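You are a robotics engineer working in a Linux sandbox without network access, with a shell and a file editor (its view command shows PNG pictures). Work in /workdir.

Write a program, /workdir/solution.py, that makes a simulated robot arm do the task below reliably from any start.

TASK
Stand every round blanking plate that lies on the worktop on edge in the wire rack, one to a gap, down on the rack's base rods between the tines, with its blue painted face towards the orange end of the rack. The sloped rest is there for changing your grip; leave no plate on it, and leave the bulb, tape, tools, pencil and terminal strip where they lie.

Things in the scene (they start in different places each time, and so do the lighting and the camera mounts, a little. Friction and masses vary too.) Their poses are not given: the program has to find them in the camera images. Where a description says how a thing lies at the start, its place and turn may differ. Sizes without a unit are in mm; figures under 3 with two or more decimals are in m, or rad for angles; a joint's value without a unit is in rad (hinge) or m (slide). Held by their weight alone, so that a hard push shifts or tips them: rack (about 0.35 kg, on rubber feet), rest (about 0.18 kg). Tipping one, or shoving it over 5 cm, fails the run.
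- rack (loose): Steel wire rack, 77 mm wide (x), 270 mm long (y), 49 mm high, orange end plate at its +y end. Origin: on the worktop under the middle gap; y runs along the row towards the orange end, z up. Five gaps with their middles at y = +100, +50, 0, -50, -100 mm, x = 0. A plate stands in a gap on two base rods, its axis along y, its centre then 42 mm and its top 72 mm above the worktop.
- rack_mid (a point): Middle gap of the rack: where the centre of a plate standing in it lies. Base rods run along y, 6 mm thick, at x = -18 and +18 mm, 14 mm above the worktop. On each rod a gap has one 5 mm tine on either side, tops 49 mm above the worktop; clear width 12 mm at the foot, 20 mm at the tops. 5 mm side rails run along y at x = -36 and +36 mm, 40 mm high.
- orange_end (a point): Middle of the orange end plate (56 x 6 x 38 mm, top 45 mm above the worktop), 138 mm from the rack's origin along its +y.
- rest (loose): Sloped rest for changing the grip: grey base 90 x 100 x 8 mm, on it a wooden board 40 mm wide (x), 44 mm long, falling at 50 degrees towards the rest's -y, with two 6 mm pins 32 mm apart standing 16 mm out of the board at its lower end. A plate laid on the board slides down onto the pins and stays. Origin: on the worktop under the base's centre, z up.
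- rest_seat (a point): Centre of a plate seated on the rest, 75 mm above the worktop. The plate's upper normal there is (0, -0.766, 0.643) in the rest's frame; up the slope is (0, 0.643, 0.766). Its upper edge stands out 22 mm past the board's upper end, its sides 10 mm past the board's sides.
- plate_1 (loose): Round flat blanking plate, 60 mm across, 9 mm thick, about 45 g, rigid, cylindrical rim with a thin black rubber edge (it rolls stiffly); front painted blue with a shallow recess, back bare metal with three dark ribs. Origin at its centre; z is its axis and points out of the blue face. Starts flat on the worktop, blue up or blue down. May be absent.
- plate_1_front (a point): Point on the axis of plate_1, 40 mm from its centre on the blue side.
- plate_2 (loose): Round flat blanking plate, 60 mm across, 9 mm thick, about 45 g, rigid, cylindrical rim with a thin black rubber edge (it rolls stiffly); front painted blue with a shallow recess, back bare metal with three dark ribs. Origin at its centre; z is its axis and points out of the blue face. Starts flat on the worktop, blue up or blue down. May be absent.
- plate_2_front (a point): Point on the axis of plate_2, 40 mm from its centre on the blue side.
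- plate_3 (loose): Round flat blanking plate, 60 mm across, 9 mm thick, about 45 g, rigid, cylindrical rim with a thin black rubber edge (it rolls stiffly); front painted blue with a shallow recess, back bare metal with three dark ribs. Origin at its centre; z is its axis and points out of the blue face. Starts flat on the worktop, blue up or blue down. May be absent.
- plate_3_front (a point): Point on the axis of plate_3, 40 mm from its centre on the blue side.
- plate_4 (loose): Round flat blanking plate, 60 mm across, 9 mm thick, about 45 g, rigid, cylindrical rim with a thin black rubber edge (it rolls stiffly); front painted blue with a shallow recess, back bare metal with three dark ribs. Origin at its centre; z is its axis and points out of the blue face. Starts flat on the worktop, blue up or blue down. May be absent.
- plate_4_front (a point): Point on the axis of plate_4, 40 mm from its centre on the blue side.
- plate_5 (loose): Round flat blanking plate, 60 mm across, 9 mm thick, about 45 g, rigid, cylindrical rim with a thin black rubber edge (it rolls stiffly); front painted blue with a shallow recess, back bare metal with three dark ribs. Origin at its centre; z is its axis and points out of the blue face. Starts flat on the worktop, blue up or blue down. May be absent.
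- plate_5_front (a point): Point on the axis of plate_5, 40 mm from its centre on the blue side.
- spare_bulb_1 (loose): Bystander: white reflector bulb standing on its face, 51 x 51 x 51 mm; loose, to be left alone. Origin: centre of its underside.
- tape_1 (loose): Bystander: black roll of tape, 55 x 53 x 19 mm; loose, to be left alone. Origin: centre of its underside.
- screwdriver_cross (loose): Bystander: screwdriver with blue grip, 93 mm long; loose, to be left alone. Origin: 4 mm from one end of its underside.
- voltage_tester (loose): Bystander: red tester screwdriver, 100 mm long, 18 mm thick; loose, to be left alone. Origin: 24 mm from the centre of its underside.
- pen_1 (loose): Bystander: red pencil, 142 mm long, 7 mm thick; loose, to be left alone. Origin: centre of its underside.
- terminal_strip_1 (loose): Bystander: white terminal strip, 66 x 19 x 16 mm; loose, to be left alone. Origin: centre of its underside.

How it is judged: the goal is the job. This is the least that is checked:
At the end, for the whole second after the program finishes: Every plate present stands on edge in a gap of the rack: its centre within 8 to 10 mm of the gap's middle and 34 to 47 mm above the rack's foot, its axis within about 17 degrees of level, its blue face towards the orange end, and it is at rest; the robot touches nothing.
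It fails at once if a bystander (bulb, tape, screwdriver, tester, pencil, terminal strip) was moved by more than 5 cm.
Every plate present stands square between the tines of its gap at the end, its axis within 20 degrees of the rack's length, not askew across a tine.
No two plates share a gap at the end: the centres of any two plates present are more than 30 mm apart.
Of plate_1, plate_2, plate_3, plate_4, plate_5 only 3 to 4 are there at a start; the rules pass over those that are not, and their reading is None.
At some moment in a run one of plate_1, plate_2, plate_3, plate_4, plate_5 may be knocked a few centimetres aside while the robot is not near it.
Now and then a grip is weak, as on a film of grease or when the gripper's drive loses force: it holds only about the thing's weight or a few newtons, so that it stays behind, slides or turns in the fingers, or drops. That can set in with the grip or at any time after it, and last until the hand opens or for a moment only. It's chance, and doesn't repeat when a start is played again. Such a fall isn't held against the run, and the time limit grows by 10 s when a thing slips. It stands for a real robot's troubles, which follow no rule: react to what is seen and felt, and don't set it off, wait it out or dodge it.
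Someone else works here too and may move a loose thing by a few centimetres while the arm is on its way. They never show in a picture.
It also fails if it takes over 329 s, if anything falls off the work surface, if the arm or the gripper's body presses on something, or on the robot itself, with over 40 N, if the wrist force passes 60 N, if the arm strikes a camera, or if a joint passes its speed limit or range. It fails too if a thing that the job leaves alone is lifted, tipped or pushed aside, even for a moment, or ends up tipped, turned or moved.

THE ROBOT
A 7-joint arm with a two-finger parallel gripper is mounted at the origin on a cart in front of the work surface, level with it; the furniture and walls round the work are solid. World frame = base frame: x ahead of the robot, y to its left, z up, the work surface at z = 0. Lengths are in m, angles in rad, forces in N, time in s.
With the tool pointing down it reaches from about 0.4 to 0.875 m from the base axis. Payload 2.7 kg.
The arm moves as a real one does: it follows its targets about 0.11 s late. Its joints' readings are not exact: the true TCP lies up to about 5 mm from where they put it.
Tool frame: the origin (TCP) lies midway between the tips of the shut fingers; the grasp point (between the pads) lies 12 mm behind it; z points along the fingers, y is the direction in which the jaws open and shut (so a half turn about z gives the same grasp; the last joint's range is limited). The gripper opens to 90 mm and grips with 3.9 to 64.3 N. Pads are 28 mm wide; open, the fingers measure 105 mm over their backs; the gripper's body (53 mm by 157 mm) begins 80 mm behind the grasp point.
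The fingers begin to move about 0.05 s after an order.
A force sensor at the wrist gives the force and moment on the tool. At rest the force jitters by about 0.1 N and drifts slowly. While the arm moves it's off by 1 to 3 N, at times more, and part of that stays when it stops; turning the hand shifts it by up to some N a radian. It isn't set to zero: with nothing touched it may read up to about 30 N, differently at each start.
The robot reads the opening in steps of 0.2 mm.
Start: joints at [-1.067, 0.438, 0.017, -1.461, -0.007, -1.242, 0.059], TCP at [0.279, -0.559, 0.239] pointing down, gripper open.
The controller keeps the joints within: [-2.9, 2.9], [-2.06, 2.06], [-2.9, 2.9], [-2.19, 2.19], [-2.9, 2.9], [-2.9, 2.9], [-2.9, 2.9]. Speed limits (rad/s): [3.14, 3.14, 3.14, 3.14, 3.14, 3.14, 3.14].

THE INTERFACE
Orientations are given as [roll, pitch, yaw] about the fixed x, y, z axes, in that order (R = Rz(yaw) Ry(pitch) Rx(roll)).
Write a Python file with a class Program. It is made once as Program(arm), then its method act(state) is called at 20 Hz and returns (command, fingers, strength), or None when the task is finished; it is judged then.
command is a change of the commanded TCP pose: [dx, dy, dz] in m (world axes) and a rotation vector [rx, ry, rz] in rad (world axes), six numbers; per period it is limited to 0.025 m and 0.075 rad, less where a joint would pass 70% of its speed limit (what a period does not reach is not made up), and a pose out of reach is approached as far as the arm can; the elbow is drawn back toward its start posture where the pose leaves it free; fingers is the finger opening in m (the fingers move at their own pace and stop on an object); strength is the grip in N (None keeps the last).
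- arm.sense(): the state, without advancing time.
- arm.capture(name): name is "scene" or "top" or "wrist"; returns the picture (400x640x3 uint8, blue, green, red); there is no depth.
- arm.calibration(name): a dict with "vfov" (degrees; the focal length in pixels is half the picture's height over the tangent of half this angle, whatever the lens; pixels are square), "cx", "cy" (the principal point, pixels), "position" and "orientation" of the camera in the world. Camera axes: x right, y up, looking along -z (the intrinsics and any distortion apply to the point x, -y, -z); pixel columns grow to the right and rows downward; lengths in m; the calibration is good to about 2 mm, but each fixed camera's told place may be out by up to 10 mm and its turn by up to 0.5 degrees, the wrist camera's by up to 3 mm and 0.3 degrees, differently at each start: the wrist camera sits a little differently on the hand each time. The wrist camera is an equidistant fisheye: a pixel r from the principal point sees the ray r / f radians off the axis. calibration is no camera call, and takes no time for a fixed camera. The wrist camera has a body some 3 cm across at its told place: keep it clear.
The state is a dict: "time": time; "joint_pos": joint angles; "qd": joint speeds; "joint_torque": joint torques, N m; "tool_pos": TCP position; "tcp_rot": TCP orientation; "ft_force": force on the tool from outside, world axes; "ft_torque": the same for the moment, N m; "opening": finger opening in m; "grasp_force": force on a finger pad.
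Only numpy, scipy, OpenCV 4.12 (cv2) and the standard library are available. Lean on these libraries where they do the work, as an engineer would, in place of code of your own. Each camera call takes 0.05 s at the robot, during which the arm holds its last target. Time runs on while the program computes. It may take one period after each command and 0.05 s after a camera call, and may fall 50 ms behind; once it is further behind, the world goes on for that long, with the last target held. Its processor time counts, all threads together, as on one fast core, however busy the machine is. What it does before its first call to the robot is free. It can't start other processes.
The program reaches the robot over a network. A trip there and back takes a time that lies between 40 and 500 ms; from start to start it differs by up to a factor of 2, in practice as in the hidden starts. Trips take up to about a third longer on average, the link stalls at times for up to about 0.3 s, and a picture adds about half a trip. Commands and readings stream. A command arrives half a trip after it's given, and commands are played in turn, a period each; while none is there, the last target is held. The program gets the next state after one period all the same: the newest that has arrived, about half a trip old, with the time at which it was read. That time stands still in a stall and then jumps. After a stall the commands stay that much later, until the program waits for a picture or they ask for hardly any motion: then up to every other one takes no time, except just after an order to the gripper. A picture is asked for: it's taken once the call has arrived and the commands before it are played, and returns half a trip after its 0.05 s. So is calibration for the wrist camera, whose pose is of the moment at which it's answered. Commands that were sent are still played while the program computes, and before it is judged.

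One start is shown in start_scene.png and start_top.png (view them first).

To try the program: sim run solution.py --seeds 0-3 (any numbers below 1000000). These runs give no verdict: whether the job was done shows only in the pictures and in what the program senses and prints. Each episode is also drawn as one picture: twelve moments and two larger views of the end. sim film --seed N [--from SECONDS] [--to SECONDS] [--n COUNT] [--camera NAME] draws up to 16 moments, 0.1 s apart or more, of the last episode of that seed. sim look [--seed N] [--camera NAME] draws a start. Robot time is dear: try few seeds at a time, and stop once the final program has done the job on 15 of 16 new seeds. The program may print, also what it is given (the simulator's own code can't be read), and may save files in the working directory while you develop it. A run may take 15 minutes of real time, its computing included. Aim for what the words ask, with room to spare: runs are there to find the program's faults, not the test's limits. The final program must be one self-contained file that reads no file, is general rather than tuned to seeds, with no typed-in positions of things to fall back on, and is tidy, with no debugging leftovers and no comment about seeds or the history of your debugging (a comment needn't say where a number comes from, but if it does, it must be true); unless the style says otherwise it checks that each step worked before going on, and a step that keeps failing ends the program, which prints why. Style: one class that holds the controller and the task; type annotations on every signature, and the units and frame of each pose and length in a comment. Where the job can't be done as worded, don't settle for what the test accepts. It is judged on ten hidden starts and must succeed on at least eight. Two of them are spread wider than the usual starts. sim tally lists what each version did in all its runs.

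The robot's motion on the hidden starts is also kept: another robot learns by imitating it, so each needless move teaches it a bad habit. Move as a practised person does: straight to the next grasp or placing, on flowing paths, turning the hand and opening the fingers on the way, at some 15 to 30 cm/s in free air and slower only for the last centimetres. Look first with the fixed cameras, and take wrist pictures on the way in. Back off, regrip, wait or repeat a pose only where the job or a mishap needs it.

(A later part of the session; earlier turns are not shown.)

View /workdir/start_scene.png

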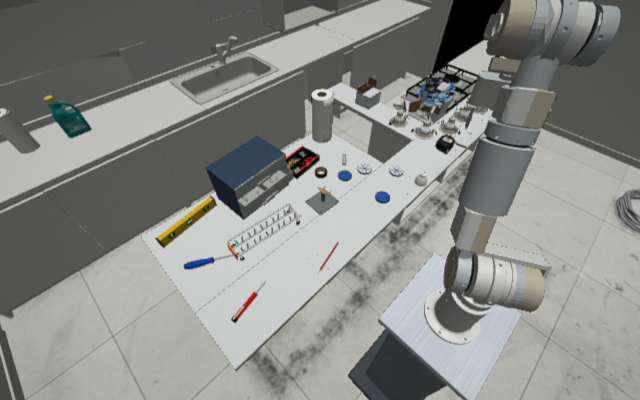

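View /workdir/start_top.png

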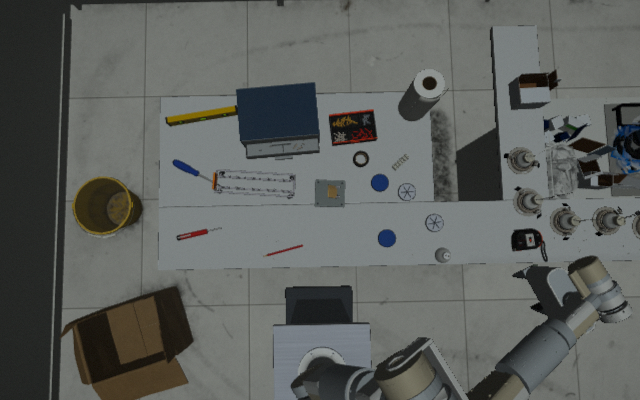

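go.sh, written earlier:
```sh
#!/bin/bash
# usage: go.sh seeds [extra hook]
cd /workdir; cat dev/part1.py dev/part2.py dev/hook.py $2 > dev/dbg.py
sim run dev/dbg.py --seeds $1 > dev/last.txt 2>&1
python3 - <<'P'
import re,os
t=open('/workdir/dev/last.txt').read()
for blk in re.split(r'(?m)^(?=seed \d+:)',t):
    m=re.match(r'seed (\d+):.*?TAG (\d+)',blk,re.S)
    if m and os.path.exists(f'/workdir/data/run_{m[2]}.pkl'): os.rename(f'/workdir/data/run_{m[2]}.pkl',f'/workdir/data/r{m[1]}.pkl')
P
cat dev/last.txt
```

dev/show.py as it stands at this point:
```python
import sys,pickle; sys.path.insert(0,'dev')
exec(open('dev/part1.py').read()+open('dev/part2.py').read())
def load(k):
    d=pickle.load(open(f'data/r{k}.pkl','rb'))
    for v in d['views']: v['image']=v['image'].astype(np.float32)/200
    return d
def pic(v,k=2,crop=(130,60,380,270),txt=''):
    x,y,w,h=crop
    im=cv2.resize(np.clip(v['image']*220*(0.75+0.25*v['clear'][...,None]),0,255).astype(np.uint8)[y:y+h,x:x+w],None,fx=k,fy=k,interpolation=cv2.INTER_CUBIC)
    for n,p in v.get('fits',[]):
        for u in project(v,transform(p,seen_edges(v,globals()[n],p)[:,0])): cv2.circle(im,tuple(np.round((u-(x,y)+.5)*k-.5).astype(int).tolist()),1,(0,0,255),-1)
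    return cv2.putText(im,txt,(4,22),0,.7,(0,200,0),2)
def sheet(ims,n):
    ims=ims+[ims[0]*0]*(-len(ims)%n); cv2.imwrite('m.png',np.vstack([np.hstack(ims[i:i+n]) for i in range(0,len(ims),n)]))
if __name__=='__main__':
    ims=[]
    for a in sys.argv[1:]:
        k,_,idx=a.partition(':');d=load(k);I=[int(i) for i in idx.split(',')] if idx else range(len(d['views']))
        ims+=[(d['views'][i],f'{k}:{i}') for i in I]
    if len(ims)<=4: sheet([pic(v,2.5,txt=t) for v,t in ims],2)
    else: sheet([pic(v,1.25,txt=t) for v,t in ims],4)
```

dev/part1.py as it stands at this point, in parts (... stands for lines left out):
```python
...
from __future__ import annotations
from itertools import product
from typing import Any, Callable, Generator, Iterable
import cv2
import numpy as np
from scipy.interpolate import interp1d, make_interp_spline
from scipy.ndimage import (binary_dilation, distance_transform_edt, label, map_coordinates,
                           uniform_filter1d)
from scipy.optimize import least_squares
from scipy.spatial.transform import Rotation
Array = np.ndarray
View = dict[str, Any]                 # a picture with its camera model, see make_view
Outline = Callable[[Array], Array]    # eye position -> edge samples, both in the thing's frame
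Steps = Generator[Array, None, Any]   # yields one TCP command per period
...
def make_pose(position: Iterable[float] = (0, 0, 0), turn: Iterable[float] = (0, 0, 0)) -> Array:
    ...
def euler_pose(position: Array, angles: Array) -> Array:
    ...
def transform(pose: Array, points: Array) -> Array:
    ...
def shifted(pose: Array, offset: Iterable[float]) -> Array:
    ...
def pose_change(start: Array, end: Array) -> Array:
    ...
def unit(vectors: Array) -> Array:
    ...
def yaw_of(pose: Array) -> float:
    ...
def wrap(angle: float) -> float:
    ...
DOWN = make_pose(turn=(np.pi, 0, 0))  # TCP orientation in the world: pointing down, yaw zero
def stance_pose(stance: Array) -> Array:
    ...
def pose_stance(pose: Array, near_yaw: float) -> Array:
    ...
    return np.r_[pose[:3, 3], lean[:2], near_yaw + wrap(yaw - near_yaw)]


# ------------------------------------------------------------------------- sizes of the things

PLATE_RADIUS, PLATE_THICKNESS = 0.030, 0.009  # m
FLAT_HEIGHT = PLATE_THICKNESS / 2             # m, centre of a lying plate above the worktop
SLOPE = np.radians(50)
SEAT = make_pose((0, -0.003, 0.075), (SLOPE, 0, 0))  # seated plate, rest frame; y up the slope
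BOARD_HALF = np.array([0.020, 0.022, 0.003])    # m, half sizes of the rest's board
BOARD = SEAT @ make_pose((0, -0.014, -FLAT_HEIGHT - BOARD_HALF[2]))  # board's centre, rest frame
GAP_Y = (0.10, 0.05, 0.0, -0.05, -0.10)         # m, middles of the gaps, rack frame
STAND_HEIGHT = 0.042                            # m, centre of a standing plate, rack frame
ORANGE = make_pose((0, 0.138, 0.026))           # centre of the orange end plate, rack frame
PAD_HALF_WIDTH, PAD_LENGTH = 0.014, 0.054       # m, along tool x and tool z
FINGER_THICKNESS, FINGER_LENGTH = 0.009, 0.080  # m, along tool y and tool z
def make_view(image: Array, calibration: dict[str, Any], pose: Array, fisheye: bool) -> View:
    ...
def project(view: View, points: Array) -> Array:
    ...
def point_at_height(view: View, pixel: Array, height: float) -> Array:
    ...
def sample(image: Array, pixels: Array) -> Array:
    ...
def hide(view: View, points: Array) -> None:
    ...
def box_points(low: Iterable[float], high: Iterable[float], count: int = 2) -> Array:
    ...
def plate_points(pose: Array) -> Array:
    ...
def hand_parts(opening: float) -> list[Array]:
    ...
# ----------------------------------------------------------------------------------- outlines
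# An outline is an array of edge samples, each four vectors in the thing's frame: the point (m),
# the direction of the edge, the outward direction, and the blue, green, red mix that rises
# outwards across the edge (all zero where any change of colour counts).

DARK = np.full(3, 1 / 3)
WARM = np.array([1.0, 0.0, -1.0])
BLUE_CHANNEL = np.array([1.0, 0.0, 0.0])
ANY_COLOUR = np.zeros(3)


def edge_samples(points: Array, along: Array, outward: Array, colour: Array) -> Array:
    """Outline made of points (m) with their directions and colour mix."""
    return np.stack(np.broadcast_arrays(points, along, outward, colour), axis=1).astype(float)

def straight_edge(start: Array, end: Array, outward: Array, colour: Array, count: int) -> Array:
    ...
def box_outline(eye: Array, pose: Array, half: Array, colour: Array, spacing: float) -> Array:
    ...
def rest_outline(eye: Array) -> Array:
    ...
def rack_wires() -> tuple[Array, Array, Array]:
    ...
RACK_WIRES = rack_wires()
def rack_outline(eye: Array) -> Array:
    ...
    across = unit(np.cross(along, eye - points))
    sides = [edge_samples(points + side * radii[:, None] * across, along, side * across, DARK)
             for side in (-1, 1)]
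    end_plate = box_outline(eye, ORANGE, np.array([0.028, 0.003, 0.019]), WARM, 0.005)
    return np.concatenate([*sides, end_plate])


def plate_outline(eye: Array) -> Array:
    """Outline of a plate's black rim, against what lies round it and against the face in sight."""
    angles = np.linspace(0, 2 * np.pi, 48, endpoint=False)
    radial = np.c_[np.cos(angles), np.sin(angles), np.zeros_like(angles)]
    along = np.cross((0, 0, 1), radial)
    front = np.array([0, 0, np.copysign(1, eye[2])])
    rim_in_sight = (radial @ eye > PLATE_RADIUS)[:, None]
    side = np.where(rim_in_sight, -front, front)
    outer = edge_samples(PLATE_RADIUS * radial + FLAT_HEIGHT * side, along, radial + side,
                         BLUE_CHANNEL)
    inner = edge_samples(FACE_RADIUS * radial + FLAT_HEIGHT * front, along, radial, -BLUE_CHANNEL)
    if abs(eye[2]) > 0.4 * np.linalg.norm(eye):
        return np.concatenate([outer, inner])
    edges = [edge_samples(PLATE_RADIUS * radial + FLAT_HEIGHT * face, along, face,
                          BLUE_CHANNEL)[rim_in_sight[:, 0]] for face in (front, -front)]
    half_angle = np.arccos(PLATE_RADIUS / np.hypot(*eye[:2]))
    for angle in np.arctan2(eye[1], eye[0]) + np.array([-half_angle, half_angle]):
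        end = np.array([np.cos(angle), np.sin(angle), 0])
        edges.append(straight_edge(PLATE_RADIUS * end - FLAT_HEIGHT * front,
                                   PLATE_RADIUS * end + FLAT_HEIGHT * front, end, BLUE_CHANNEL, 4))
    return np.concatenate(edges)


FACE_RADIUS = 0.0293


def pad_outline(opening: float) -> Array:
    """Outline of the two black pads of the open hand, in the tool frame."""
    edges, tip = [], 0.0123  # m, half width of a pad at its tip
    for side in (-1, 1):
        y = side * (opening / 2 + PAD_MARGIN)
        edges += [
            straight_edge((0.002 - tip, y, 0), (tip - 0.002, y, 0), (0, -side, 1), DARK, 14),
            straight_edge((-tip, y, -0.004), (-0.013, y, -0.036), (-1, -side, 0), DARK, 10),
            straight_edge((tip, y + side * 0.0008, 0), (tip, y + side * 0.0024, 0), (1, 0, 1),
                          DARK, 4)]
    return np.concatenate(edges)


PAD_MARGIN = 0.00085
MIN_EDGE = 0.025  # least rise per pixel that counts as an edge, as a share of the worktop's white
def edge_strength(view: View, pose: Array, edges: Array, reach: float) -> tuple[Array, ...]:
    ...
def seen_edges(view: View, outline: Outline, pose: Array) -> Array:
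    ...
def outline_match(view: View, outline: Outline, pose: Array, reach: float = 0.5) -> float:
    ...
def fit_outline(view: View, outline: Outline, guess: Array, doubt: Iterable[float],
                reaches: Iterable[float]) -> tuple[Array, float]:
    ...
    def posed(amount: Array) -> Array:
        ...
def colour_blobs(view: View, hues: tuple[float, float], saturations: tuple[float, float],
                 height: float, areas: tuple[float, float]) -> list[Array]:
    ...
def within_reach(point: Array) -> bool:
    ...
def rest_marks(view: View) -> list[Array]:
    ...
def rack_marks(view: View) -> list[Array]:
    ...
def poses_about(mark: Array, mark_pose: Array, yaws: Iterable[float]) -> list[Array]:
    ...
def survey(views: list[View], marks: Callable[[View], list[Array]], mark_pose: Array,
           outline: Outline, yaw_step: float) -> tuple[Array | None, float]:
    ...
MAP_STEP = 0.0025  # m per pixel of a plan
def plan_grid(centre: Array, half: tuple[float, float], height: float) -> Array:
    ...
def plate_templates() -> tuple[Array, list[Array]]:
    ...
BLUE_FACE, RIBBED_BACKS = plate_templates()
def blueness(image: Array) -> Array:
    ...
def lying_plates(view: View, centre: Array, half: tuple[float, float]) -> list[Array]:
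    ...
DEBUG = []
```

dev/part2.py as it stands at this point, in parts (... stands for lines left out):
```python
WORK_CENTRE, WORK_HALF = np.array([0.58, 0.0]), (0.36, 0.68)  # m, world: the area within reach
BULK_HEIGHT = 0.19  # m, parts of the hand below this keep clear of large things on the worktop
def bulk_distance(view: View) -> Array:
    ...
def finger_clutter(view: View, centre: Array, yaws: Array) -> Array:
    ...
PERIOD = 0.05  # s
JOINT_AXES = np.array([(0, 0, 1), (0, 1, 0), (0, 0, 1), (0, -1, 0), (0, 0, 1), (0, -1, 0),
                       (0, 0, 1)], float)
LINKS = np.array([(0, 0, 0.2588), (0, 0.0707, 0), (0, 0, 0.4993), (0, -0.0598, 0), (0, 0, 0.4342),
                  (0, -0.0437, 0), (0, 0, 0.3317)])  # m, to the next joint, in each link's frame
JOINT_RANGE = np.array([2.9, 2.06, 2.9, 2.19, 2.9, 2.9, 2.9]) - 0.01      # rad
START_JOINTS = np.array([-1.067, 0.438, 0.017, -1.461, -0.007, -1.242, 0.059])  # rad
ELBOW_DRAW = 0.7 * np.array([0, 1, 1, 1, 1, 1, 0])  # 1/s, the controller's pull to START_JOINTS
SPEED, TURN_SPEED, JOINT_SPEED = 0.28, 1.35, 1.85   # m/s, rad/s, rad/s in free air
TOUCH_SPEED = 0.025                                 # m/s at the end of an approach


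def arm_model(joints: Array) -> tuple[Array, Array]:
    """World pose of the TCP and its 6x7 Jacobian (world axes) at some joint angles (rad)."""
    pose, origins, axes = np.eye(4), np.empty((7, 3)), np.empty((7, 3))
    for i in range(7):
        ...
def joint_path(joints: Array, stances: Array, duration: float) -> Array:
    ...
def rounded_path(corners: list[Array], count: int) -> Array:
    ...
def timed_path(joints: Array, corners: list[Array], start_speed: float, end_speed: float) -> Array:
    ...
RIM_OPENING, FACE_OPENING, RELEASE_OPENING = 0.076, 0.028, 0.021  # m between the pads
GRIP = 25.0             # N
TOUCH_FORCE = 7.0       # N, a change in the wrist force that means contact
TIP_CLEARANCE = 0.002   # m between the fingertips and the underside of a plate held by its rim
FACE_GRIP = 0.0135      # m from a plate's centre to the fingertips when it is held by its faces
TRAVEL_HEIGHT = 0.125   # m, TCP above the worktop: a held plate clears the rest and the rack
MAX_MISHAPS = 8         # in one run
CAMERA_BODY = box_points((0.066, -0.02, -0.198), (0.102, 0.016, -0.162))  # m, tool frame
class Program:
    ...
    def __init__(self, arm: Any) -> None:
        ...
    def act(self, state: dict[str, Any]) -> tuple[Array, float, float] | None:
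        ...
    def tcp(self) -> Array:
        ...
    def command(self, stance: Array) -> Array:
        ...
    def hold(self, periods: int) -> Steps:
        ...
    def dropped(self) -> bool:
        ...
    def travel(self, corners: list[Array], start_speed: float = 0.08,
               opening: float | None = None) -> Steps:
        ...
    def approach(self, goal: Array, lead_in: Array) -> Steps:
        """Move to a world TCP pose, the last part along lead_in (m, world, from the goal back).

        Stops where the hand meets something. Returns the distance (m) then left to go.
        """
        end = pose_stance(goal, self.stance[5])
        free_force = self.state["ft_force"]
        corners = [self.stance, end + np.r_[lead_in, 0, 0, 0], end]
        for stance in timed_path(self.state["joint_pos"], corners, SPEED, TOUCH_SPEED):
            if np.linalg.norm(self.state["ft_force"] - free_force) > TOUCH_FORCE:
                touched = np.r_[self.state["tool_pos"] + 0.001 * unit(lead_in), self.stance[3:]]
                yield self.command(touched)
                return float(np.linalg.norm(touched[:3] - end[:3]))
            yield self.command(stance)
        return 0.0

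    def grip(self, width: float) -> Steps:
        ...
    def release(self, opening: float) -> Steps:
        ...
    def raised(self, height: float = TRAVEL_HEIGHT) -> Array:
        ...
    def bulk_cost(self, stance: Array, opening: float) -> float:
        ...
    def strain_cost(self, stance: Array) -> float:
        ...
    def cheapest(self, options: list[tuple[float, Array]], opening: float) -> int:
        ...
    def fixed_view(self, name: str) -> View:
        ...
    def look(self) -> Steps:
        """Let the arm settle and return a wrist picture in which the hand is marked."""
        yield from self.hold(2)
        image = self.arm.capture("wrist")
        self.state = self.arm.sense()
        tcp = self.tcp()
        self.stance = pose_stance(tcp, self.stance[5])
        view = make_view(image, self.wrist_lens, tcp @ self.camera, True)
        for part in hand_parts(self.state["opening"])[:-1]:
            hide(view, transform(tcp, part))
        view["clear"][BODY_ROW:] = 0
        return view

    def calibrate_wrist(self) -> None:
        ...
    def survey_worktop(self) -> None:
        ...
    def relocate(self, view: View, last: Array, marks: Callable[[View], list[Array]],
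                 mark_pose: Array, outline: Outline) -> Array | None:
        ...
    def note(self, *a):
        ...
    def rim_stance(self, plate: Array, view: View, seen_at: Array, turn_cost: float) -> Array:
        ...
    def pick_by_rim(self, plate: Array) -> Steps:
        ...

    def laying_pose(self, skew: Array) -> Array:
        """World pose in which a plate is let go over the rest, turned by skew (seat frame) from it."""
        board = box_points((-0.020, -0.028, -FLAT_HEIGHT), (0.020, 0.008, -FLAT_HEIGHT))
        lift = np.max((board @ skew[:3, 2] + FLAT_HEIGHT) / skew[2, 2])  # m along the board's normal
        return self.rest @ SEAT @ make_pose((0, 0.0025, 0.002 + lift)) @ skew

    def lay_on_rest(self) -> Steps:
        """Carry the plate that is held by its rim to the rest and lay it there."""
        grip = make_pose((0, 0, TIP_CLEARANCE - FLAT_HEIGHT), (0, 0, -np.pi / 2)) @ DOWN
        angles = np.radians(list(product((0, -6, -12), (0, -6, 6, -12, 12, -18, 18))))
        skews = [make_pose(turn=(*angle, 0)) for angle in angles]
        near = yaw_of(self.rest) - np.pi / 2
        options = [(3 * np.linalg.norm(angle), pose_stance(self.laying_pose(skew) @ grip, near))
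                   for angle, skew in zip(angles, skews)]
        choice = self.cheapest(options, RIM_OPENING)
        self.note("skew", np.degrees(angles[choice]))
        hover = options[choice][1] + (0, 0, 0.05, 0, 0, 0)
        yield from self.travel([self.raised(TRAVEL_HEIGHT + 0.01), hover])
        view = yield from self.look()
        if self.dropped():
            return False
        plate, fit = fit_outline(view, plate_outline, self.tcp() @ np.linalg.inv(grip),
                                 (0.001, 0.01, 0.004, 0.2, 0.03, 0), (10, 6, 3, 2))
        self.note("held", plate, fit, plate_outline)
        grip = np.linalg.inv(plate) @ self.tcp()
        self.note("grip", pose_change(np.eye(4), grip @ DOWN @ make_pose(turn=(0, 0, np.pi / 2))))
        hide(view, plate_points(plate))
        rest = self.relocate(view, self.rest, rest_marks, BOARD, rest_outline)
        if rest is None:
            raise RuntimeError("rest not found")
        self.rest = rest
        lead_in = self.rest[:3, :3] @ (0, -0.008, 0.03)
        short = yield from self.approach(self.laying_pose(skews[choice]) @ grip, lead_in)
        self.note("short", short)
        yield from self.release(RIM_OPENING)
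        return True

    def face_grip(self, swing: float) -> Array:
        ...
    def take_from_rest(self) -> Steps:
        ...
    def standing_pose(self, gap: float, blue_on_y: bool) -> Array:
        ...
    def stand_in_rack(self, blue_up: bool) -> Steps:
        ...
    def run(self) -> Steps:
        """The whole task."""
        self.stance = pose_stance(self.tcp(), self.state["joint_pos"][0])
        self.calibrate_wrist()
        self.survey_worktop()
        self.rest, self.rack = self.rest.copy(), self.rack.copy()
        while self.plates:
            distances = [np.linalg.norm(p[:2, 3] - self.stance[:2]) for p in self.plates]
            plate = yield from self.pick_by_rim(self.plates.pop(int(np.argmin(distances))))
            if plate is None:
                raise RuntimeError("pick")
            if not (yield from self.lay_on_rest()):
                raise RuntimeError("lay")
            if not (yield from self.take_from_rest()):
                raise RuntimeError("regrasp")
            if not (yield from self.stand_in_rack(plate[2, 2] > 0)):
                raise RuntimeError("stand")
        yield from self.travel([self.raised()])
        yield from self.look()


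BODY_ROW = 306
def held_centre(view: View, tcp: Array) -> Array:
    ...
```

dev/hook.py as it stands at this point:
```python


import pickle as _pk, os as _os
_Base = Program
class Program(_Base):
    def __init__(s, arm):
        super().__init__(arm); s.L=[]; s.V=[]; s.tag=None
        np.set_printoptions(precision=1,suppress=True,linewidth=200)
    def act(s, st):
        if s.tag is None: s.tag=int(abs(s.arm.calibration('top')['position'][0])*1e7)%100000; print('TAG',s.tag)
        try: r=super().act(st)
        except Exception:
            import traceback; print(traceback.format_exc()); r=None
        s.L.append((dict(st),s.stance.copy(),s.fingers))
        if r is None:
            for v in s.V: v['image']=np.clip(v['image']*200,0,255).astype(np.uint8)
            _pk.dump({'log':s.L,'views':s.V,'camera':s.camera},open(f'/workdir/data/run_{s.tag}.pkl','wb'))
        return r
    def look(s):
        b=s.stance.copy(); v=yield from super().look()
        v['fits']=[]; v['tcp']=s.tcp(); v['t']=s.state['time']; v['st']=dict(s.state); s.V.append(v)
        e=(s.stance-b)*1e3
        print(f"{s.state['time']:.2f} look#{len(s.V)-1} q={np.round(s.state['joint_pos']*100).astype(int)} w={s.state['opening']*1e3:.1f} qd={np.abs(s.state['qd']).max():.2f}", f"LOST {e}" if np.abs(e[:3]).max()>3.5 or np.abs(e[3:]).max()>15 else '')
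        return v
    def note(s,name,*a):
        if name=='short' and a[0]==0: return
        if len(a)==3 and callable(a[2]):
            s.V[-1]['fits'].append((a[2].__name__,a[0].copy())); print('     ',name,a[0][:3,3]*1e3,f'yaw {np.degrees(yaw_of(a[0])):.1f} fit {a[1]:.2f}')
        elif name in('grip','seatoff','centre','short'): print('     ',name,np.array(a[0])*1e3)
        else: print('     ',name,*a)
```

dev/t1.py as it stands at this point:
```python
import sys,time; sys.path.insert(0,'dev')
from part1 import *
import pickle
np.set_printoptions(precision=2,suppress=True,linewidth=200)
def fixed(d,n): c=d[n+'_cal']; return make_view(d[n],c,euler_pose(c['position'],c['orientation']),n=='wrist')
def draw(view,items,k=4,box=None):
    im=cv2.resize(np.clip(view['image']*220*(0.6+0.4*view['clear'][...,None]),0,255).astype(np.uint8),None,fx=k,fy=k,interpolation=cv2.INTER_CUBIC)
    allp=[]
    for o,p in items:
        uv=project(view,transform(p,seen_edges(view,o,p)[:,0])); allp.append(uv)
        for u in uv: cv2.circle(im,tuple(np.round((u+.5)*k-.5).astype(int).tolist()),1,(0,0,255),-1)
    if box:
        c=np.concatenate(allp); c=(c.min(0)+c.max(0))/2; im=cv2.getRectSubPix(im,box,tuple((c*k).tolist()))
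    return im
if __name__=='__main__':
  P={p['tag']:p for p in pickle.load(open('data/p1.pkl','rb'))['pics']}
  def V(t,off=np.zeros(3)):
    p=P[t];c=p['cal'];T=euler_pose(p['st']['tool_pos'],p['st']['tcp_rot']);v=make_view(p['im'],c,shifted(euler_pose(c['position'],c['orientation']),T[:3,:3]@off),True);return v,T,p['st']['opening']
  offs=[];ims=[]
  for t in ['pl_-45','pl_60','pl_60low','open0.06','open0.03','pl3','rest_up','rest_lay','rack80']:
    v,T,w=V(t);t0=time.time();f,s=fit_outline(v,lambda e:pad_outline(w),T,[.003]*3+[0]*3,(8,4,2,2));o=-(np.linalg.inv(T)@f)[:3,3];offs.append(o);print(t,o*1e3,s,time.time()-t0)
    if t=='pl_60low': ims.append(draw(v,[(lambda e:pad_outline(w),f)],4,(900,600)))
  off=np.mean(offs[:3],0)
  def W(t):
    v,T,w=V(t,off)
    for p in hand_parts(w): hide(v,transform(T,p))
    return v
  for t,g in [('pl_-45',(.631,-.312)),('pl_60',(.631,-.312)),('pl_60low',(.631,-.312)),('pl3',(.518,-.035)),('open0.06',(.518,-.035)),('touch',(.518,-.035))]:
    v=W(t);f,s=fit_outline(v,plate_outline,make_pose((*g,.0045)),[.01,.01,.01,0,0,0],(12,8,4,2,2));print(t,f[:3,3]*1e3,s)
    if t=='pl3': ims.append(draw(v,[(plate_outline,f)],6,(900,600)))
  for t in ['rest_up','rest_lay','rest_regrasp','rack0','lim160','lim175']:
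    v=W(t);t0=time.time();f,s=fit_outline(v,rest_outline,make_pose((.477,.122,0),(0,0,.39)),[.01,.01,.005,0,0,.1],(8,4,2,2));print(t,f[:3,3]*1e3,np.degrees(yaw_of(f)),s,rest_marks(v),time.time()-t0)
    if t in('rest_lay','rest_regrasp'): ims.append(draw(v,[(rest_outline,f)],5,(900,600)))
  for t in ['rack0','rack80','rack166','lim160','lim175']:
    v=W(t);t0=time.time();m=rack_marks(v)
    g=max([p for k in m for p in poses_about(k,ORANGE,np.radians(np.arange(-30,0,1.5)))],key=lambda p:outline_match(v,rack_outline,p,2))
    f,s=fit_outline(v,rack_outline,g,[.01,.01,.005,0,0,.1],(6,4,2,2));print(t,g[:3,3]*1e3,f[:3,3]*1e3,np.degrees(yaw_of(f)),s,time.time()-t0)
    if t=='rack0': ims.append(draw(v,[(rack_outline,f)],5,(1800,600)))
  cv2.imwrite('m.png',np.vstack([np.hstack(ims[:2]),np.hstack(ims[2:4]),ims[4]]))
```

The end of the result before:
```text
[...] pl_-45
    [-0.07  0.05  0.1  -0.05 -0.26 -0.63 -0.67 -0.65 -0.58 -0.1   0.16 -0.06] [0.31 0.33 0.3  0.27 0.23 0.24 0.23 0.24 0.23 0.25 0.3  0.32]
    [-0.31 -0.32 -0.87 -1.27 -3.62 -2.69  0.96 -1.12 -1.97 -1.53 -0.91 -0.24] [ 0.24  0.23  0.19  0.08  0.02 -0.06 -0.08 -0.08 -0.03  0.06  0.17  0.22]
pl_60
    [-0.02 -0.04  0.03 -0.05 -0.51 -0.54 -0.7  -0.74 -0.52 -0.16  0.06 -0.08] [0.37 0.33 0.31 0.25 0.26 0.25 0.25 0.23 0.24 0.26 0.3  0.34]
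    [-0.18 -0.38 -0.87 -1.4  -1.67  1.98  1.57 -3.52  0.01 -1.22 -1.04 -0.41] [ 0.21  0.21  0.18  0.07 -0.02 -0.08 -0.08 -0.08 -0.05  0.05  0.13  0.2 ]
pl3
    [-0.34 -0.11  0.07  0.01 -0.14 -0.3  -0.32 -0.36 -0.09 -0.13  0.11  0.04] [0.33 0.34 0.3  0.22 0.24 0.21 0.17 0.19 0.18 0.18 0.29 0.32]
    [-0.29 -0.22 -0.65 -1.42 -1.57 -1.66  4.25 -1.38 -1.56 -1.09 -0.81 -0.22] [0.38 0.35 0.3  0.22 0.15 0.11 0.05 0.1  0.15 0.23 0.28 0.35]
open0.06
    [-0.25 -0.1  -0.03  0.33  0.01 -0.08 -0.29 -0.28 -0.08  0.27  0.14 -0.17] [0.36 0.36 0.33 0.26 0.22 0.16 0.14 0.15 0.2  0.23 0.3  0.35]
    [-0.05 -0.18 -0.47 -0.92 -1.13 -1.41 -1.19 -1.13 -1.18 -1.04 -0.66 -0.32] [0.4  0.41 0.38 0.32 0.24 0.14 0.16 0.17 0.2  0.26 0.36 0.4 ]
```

```bash
cd /workdir; python3 - <<'E'
s=open('dev/part1.py').read()
a=s.index("def plate_outline");b=s.index("def pad_outline")
s=s[:a]+'''def plate_outline(eye: Array) -> Array:
    """Silhouette of a plate's black rim; seen edge on, both sides and both ends of the rim."""
    angles = np.linspace(0, 2 * np.pi, 64, endpoint=False)
    radial = np.c_[np.cos(angles), np.sin(angles), np.zeros_like(angles)]
    along = np.cross((0, 0, 1), radial)
    front = np.array([0, 0, np.copysign(1, eye[2])])
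    rim_in_sight = radial @ eye > PLATE_RADIUS
    if abs(eye[2]) > 0.25 * np.linalg.norm(eye):
        side = np.where(rim_in_sight[:, None], -front, front)
        return edge_samples(PLATE_RADIUS * radial + RIM_HALF * side, along, radial + side, DARK)
    edges = [edge_samples(PLATE_RADIUS * radial + RIM_HALF * face, along, face, DARK)[rim_in_sight]
             for face in (front, -front)]
    half_angle = np.arccos(min(PLATE_RADIUS / np.hypot(*eye[:2]), 1.0))
    for angle in np.arctan2(eye[1], eye[0]) + np.array([-half_angle, half_angle]):
        end = np.array([np.cos(angle), np.sin(angle), 0])
        edges.append(straight_edge(PLATE_RADIUS * end - RIM_HALF * front,
                                   PLATE_RADIUS * end + RIM_HALF * front, end, DARK, 4))
    return np.concatenate(edges)


'''+s[b:]
s=s.replace("SLOPE = np","RIM_HALF = 0.0036                             # m, half the width of the rim's black band\nSLOPE = np").replace("BLUE_CHANNEL = np.array([1.0, 0.0, 0.0])\n","")
open('dev/part1.py','w').write(s)
s=open('dev/part2.py').read()
a=s.index("        free_force = self");b=s.index("    def grip(")
s=s[:a]+'''        free_force, way_out = self.state["ft_force"], unit(lead_in)
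        corners = [self.stance, end + np.r_[lead_in, 0, 0, 0], end - np.r_[OVERRUN * way_out, 0, 0, 0]]
        path = timed_path(self.state["joint_pos"], corners, SPEED, TOUCH_SPEED)
        across = np.eye(3) - np.outer(way_out, way_out)
        trim, read_at = np.zeros(6), self.state["time"]
        for i, stance in enumerate(path):
            if np.linalg.norm(self.state["ft_force"] - free_force) > TOUCH_FORCE:
                touched = np.r_[self.state["tool_pos"] + 0.0005 * way_out, self.stance[3:]]
                yield self.command(touched)
                return float(np.linalg.norm(touched[:3] - end[:3]))
            aimed = across @ (path[max(i - LAG_PERIODS, 0), :3] - end[:3])
            if np.linalg.norm(aimed) < 0.001 and self.state["time"] > read_at:
                miss = across @ (self.state["tool_pos"] - end[:3]) - aimed
                trim[:3] -= 0.15 * np.clip(miss, -0.002, 0.002)
            read_at = self.state["time"]
            yield self.command(stance + trim)
        self.goal = end
        return 0.0

'''+s[b:]
s=s.replace("TOUCH_SPEED = 0.025 ","LAG_PERIODS = 4                                     # from a command to the reading that shows it\nOVERRUN = 0.001                                     # m that joint friction leaves the TCP short\nTOUCH_SPEED = 0.025 ")
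s=s.replace('''        self.stance = pose_stance(tcp, self.stance[5])
        view =''','''        lost = np.abs(pose_change(stance_pose(self.stance), tcp))
        if lost[:3].max() > 0.003 or lost[3:].max() > 0.015:
            self.stance = pose_stance(tcp, self.stance[5])
        view =''')
open('dev/part2.py','w').write(s)
s=open('dev/hook.py').read()
s=s.replace("e=(s.stance-b)*1e3","e=pose_change(stance_pose(b),s.tcp())*1e3").replace('''f"LOST {e}" if np.abs(e[:3]).max()>3.5 or np.abs(e[3:]).max()>15 else \'\'''','''f"LOST {e}" if np.abs(e[:3]).max()>3 or np.abs(e[3:]).max()>15 else e[:3]''')
s+='''    def approach(s,g,l):
        s.f0=s.state['ft_force']; return (yield from super().approach(g,l))
    def rep(s,n): print(f"      {n} t={s.state['time']:.2f} w={s.state['opening']*1e3:.1f} gf={s.state['grasp_force']:.1f} err",(s.state['tool_pos']-s.goal[:3])*1e3,'dF',s.state['ft_force']-s.f0,'q4',round(s.state['joint_pos'][3],2))
    def grip(s,w):
        r=yield from super().grip(w); s.rep('closed'); return r
    def release(s,w):
        r=yield from super().release(w); s.rep('opened'); return r
    goal=np.zeros(6); f0=0
'''
open('dev/hook.py','w').write(s)
E
python3 - <<'E'
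import sys; sys.path.insert(0,'dev')
from show import *
np.set_printoptions(precision=2,suppress=True,linewidth=220)
d=load(0)
P={p['tag']:p for p in pickle.load(open('data/p1.pkl','rb'))['pics']}
def prof(v,g):
    f,s=fit_outline(v,plate_outline,make_pose((*g,.0045)),[.005,.005,.005,0,0,0],(8,4,2,2));print(f[:3,3]*1e3,s)
prof(d['views'][0],(.625,-.315))
for t,g in [('pl_-45',(.626,-.313)),('pl_60',(.626,-.315)),('pl_60low',(.626,-.315)),('pl3',(.515,-.037)),('pl3',(.619,-.011)),('open0.06',(.513,-.034)),('touch',(.513,-.034))]:
    p=P[t];prof(make_view(p['im'],p['cal'],euler_pose(p['st']['tool_pos'],p['st']['tcp_rot'])@d['camera'],True),g)
E
```

```text
[ 625.56 -314.69    1.36] 1.0
[ 626.33 -314.27    2.85] 1.0
[ 626.09 -313.5     2.93] 1.0
[ 626.65 -313.87    3.36] 1.0
[514.37 -34.86   5.34] 1.0
[618.17  -9.52   2.03] 1.0
[514.29 -33.81   6.39] 1.0
[512.93 -33.2    5.22] 1.0
```

```bash
cd /workdir; python3 - <<'E'
s=open('dev/part1.py').read()
s=s.replace('''def plate_outline(eye: Array) -> Array:
    """Silhouette of a plate's black rim; seen edge on, both sides and both ends of the rim."""''','''def plate_outline(eye: Array) -> Array:
    """Silhouette of a plate's black rim; seen edge on, both sides and both ends of the rim."""''')
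s=s.replace('''        return edge_samples(PLATE_RADIUS * radial + RIM_HALF * side, along, radial + side, DARK)''','''        radius = SEEN_RADIUS_FRONT if eye[2] > 0 else SEEN_RADIUS_BACK
        return edge_samples(radius * radial + RIM_HALF * side, along, radial + side, DARK)''')
s=s.replace("SLOPE = np","SEEN_RADIUS_FRONT, SEEN_RADIUS_BACK = 0.02975, 0.03013  # m, as blur makes the rim look\nSLOPE = np")
open('dev/part1.py','w').write(s)
s=open('dev/part2.py').read()
s=s.replace("def lay_on_rest(self)","def lay_on_rest(self, blue_up: bool)").replace("self.lay_on_rest()","self.lay_on_rest(plate[2, 2] > 0)")
s=s.replace("self.tcp() @ np.linalg.inv(grip),\n","self.tcp() @ np.linalg.inv(grip) @ flip,\n").replace("grip = np.linalg.inv(plate) @ self.tcp()","grip = np.linalg.inv(plate @ flip) @ self.tcp()")
s=s.replace("        plate, fit = fit_outline(view, plate_outline, self.tcp()","        flip = np.eye(4) if blue_up else DOWN\n        plate, fit = fit_outline(view, plate_outline, self.tcp()")
s=s.replace("""self.note("grip", pose_change(np.eye(4), grip @ DOWN @ make_pose(turn=(0, 0, np.pi / 2))))""","""self.note("grip", pose_change(np.eye(4), grip @ DOWN @ make_pose(turn=(0, 0, np.pi / 2))))""")
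open('dev/part2.py','w').write(s)
E
cat > dev/touch.py <<'E'
_B2=Program
class Program(_B2):
    def grip(s,w):
        if w>.03:
            yield from s.hold(4); f=s.state['ft_force'][2]; st=s.stance.copy(); z=s.state['tool_pos'][2]
            for i in range(30):
                yield s.command(s.stance-(0,0,.0004,0,0,0))
                if s.state['ft_force'][2]-f>2.5: break
            print(f"      TOUCH clearance {(s.goal[2]-s.state['tool_pos'][2])*1e3:.1f} table {s.state['tool_pos'][2]*1e3:.1f} blue {s.V[-1]['fits'][0][1][2,2]>0}")
            yield s.command(st+(0,0,.002,0,0,0)); yield from s.hold(3)
        return (yield from super().grip(w))
E
dev/go.sh 0 dev/touch.py; python3 dev/show.py 0
```

View /workdir/m.png

```text
seed 0: stopped at 21.80 s: the force at the wrist passed 60 N (21.8 s, 0.51 s of it while the program computed)
  peaks (forces smoothed over 0.04 s; joint_speed as a share of its limit): {'wrist_N': 60.04, 'joint_speed': 0.46}
  printed:
    TAG 33035
    3.45 look#0 q=[ -48   72   12 -142   -9 -101   59] w=76.0 qd=0.05 LOST [ 2.2  1.5  3.1 -1.2 -4.4  2.6]
          plate [ 626.5 -316.1    4.1] yaw 0.0 fit 1.00
          TOUCH clearance 2.0 table -0.4 blue True
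          closed t=5.40 w=59.3 gf=25.9 err [-1.2 -1.9 -1.9] dF [4.1 1.7 4. ] q4 -1.45
          skew [0. 0.]
    8.15 look#1 q=[ -36   59   27 -178   64 -130   78] w=59.3 qd=0.02 LOST [-0.3 -4.4 -0.7 -2.7 -0.5 -1. ]
          held [481.6 119.6 131.1] yaw 19.8 fit 0.96
          grip [ 0.2 -2.1 -5.5  2.8  3.   0. ]
          relocate [475.2 125.8  -2.1] yaw 22.0 fit 0.77
          opened t=9.25 w=73.7 gf=0.0 err [-0.8  1.6 -2.8] dF [ 0.2 -0.2  0.6] q4 -1.78
          swing 0.0
    11.69 look#2 q=[  71   47   12 -201  -76 -115   94] w=28.1 qd=0.09 [-1.5  2.  -0.6]
          seated [475.5 124.5  74.1] yaw 22.5 fit 0.63
          seatoff [-0.2  1.9 -0.5  3.  11.7  0. ]
          closed t=12.84 w=9.0 gf=25.0 err [-2.1 -1.7 -0.8] dF [ 0.3  1.2 -0. ] q4 -2.04
          gap 0.1 164.99999999999955
    15.71 look#3 q=[  46   57   46 -156  -28 -107 -188] w=9.0 qd=0.09 LOST [-2.6  3.2  2.1  2.3 -8.1 -1.1]
          centre [ 0.8  0.  13.1]
          relocate [477.4 337.5   0.4] yaw -13.4 fit 0.72
          opened t=16.91 w=18.7 gf=0.0 err [-2.5 -1.8 -5.9] dF [-0.  -0.5 -0.3] q4 -1.6
    20.50 look#4 q=[  29   69  -39 -158   31  -93   38] w=76.0 qd=0.12 [ 2.7  1.2 -0.1]
          plate [616.7  -9.5   2.2] yaw 0.0 fit 1.00
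          TOUCH clearance 0.2 table -0.5 blue True
seed 0 drawn, picture: /workdir/pics/film_35_0.png
1 run
```

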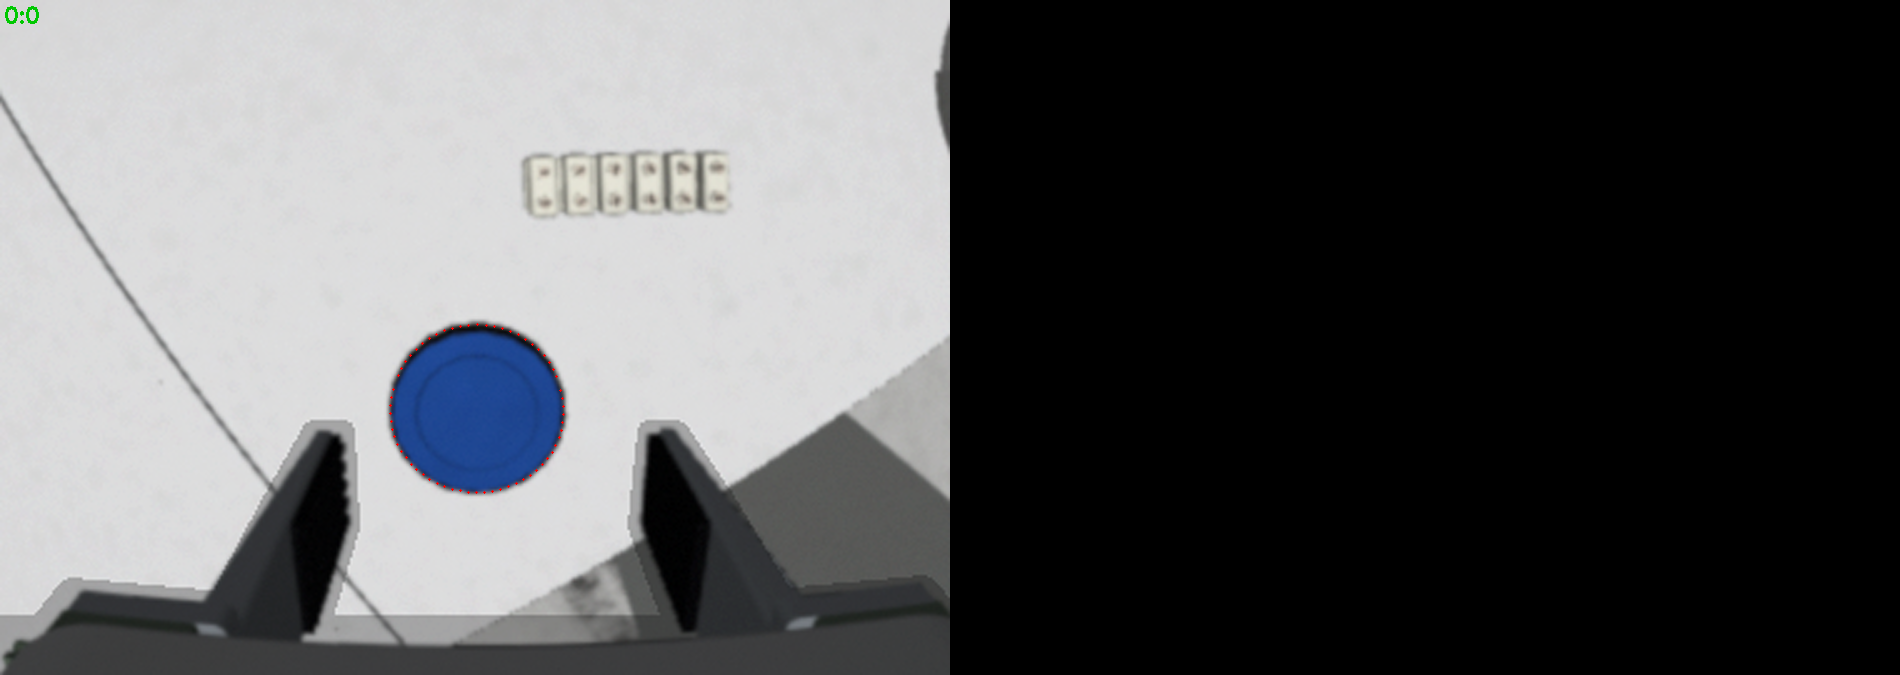

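```bash
cd /workdir; python3 - <<'E'
import sys; sys.path.insert(0,'dev')
from show import *
np.set_printoptions(precision=2,suppress=True,linewidth=220)
d=load(0)
for st,s,f in d['log'][-34:-12]: print(round(st['time'],3),(st['tool_pos']-s[:3])*1e3,s[:3]*1e3,st['qd'])
d=pickle.load(open('data/p1.pkl','rb'))
for st,p,R,f in d['log']:
    if 2.3<st['time']<3.3 or 7<st['time']<7.7 or 8.2<st['time']<9.4: print(round(st['time'],3),(st['tool_pos']-p)*1e3,p*1e3,st['qd'])
E
```

```text
2.542 [-54.18 -37.65  20.01] [ 568.87 -354.78  145.26] [ 0.25  0.2   0.24  0.12 -0.19  0.03 -0.78]
2.592 [-54.09 -37.77  20.1 ] [ 579.84 -347.06  141.75] [ 0.25  0.21  0.23  0.14 -0.19  0.02 -0.79]
2.642 [-53.89 -37.77  20.61] [ 590.69 -339.43  137.81] [ 0.25  0.22  0.23  0.16 -0.19  0.01 -0.79]
2.692 [-53.4  -37.54  22.11] [ 601.22 -332.02  132.84] [ 0.25  0.23  0.23  0.17 -0.2   0.   -0.8 ]
2.742 [-52.3  -36.92  24.93] [ 611.19 -325.    126.54] [ 0.25  0.24  0.22  0.19 -0.2   0.   -0.8 ]
2.792 [-50.   -35.6   29.72] [ 620.07 -318.75  118.21] [ 0.25  0.25  0.22  0.21 -0.21  0.   -0.81]
2.842 [-45.99 -33.1   36.56] [ 627.23 -313.71  107.63] [ 0.26  0.27  0.21  0.21 -0.21  0.   -0.8 ]
2.892 [-39.42 -28.56  44.59] [ 631.39 -310.78   95.24] [ 0.25  0.29  0.19  0.21 -0.22 -0.   -0.77]
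2.942 [-30.17 -22.06  50.78] [ 632.43 -310.05   83.65] [ 0.25  0.31  0.16  0.18 -0.21  0.08 -0.73]
2.992 [-20.47 -15.55  52.51] [ 632.61 -309.92   74.96] [ 0.25  0.33  0.11  0.14 -0.2   0.16 -0.63]
3.042 [-11.87  -9.67  48.79] [ 632.57 -309.95   69.75] [ 0.23  0.34  0.04  0.07 -0.17  0.25 -0.49]
3.092 [-5.39 -4.81 40.3 ] [ 632.52 -309.99   67.51] [ 0.19  0.33 -0.   -0.   -0.12  0.31 -0.31]
3.142 [ 0.42 -0.23 30.39] [ 632.5 -310.    67. ] [ 0.16  0.28 -0.03  0.   -0.04  0.33 -0.17]
3.192 [ 4.54  2.34 21.54] [ 632.5 -310.    67. ] [ 0.14  0.22 -0.13 -0.03 -0.01  0.29 -0.1 ]
3.242 [ 5.39  2.63 14.14] [ 632.5 -310.    67. ] [ 0.11  0.15 -0.18 -0.05 -0.    0.19 -0.07]
3.292 [3.76 3.57 7.1 ] [ 632.89 -312.15   68.63] [ 0.09  0.09 -0.19 -0.04  0.    0.11 -0.07]
3.5 [1.89 0.99 7.43] [ 631.2  -312.84   62.58] [ 0.03  0.   -0.04  0.    0.04  0.01 -0.02]
3.55 [ 4.2   2.21 16.65] [ 628.89 -313.78   53.13] [ 0.01  0.01 -0.02  0.    0.03  0.01 -0.01]
3.6 [ 6.02  3.2  25.75] [ 627.23 -314.46   43.57] [ 0.03  0.02 -0.05  0.    0.05  0.04 -0.03]
3.65 [ 7.38  3.49 32.48] [ 626.23 -314.87   35.39] [ 0.05  0.05 -0.1  -0.03  0.05  0.14 -0.05]
3.7 [ 7.54  3.08 35.34] [ 625.66 -315.11   28.42] [ 0.05  0.11 -0.15 -0.1   0.04  0.24 -0.06]
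3.75 [ 6.1   2.48 33.93] [ 625.32 -315.24   22.51] [ 0.06  0.17 -0.17 -0.14  0.04  0.29 -0.06]
2.317 [-23.73 -16.62  11.19] [ 617.59 -320.68   86.22] [ 0.19  0.17  0.02  0.16 -0.04  0.01  0.1 ]
2.367 [-21.36 -15.07  10.15] [ 621.25 -318.11   84.58] [ 0.17  0.16  0.02  0.15 -0.03  0.    0.09]
2.417 [-18.92 -13.46   9.11] [ 624.36 -315.92   83.19] [ 0.16  0.15  0.01  0.14 -0.03  0.    0.08]
2.467 [-16.45 -11.79   8.03] [ 626.92 -314.12   82.05] [ 0.15  0.13  0.01  0.13 -0.03  0.    0.07]
2.517 [-13.92 -10.09   6.94] [ 628.92 -312.72   81.15] [ 0.13  0.12  0.01  0.12 -0.02 -0.    0.06]
2.567 [-11.31  -8.35   5.85] [ 630.35 -311.71   80.51] [ 0.12  0.11  0.    0.11 -0.01  0.    0.05]
2.617 [-8.69 -6.58  4.72] [ 631.21 -311.1    80.13] [ 0.1   0.09  0.    0.09 -0.01 -0.    0.04]
2.667 [-5.92 -4.64  3.58] [ 631.5 -310.9   80. ] [ 0.09  0.08  0.    0.08 -0.   -0.    0.03]
2.717 [-3.35 -2.77  2.54] [ 631.5 -310.9   80. ] [ 0.07  0.06 -0.    0.07  0.    0.    0.02]
2.767 [-1.31 -1.2   1.76] [ 631.5 -310.9   80. ] [ 0.06  0.04  0.    0.05 -0.   -0.    0.01]
2.817 [0.24 0.03 1.23] [ 631.5 -310.9   80. ] [ 0.04  0.03  0.    0.03 -0.    0.   -0.  ]
2.867 [1.28 0.94 0.97] [ 631.5 -310.9   80. ] [ 0.03  0.02 -0.    0.02 -0.    0.    0.  ]
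2.917 [1.95 1.61 0.88] [ 631.5 -310.9   80. ] [ 0.02  0.01  0.    0.01 -0.   -0.    0.  ]
2.967 [2.42 2.11 0.91] [ 631.5 -310.9   80. ] [ 0.02  0.   -0.01  0.01 -0.    0.    0.  ]
3.242 [ 0.86 -0.36  1.1 ] [ 631.5 -310.9   80. ] [ 0.    0.   -0.01 -0.    0.01 -0.   -0.01]
3.292 [ 0.75 -0.46  1.07] [ 631.5 -310.9   80. ] [ 0.    0.   -0.01 -0.    0.01 -0.   -0.01]
7.017 [-0.71 -0.31 36.97] [ 631.5 -310.9   42.5] [ 0.06  0.02 -0.11  0.01  0.03  0.18 -0.02]
7.067 [ 1.49 -1.58 41.16] [ 631.5  -310.9    35.85] [ 0.07  0.11 -0.12  0.    0.02  0.25 -0.02]
7.117 [ 3.64 -2.69 40.21] [ 631.5  -310.9    31.51] [ 0.08  0.18 -0.13 -0.02  0.01  0.29 -0.01]
7.167 [ 4.47 -3.13 33.71] [ 631.5 -310.9   30. ] [ 0.08  0.22 -0.13 -0.08  0.02  0.29 -0.01]
7.217 [ 3.74 -2.67 24.13] [ 631.5 -310.9   30. ] [ 0.08  0.22 -0.12 -0.1   0.02  0.26 -0.02]
7.267 [ 2.37 -1.86 14.96] [ 631.5 -310.9   30. ] [ 0.07  0.19 -0.11 -0.09  0.03  0.21 -0.02]
7.317 [ 1.02 -1.08  7.71] [ 631.5 -310.9   30. ] [ 0.06  0.14 -0.1  -0.05  0.04  0.14 -0.03]
7.367 [ 0.16 -0.57  3.3 ] [ 631.5 -310.9   30. ] [ 0.05  0.08 -0.08 -0.02  0.05  0.07 -0.04]
7.417 [-0.06 -0.4   1.39] [ 631.5 -310.9   30. ] [ 0.05  0.03 -0.07  0.    0.05  0.04 -0.04]
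7.467 [ 0.54 -1.24  0.37] [ 630.81 -309.96   30.43] [ 0.04  0.   -0.07  0.    0.05  0.02 -0.04]
8.242 [ 32.15 -43.62 -22.99] [ 566.19 -222.03   70.07] [ 0.24 -0.44 -0.11 -0.56  0.15  0.14  0.12]
8.292 [ 30.49 -41.11 -21.59] [ 560.64 -214.47   73.48] [ 0.25 -0.45 -0.1  -0.56  0.15  0.13  0.13]
8.342 [ 27.76 -37.18 -19.58] [ 556.1  -208.31   76.26] [ 0.26 -0.44 -0.1  -0.53  0.14  0.12  0.13]
8.392 [ 24.08 -32.   -17.01] [ 552.75 -203.74   78.31] [ 0.25 -0.42 -0.09 -0.49  0.13  0.1   0.13]
8.442 [ 19.56 -25.73 -13.96] [ 550.69 -200.94   79.57] [ 0.24 -0.38 -0.09 -0.44  0.12  0.08  0.12]
8.492 [ 14.37 -18.59 -10.55] [ 550. -200.   80.] [ 0.22 -0.33 -0.08 -0.37  0.11  0.06  0.1 ]
8.542 [  9.4  -11.76  -7.31] [ 550. -200.   80.] [ 0.19 -0.27 -0.08 -0.3   0.09  0.05  0.09]
8.592 [ 5.51 -6.43 -4.66] [ 550. -200.   80.] [ 0.15 -0.2  -0.07 -0.22  0.08  0.03  0.06]
8.642 [ 2.77 -2.83 -2.64] [ 550. -200.   80.] [ 0.11 -0.13 -0.07 -0.13  0.06  0.02  0.03]
8.692 [ 1.31 -0.97 -1.28] [ 550. -200.   80.] [ 0.08 -0.07 -0.07 -0.05  0.04  0.01  0.  ]
8.742 [ 0.77 -0.42 -0.53] [ 550. -200.   80.] [ 0.05 -0.02 -0.06 -0.01  0.04  0.01  0.  ]
8.792 [ 0.59 -0.47 -0.23] [ 550. -200.   80.] [ 0.04 -0.   -0.06 -0.    0.04  0.   -0.  ]
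8.842 [ 0.22 -0.59 -0.23] [ 550. -200.   80.] [ 0.04 -0.   -0.06  0.    0.04 -0.   -0.04]
8.892 [-0.13 -0.67 -0.23] [ 550. -200.   80.] [ 0.04 -0.   -0.05 -0.    0.03 -0.   -0.03]
8.942 [-0.43 -0.68 -0.22] [ 550. -200.   80.] [ 0.04  0.   -0.05 -0.    0.03  0.   -0.03]
8.992 [-0.69 -0.6  -0.21] [ 550. -200.   80.] [ 0.04 -0.   -0.05  0.    0.03 -0.   -0.03]
9.042 [-0.95 -0.51 -0.2 ] [ 550. -200.   80.] [ 0.04  0.   -0.05  0.    0.03 -0.   -0.03]
9.092 [-1.17 -0.37 -0.19] [ 550. -200.   80.] [ 0.04 -0.   -0.05 -0.    0.03  0.   -0.03]
9.142 [-1.39 -0.24 -0.18] [ 550. -200.   80.] [ 0.04  0.   -0.05 -0.    0.03 -0.   -0.03]
9.192 [-1.58 -0.09 -0.16] [ 550. -200.   80.] [ 0.04  0.   -0.05 -0.    0.03 -0.   -0.03]
9.242 [-1.8   0.03 -0.16] [ 550. -200.   80.] [ 0.04 -0.   -0.05 -0.    0.03 -0.   -0.03]
9.292 [-2.    0.16 -0.14] [ 550. -200.   80.] [ 0.04  0.   -0.05  0.    0.03  0.   -0.03]
9.342 [-2.15  0.23 -0.08] [ 550. -200.   80.] [ 0.04  0.   -0.05  0.01  0.03  0.   -0.03]
```

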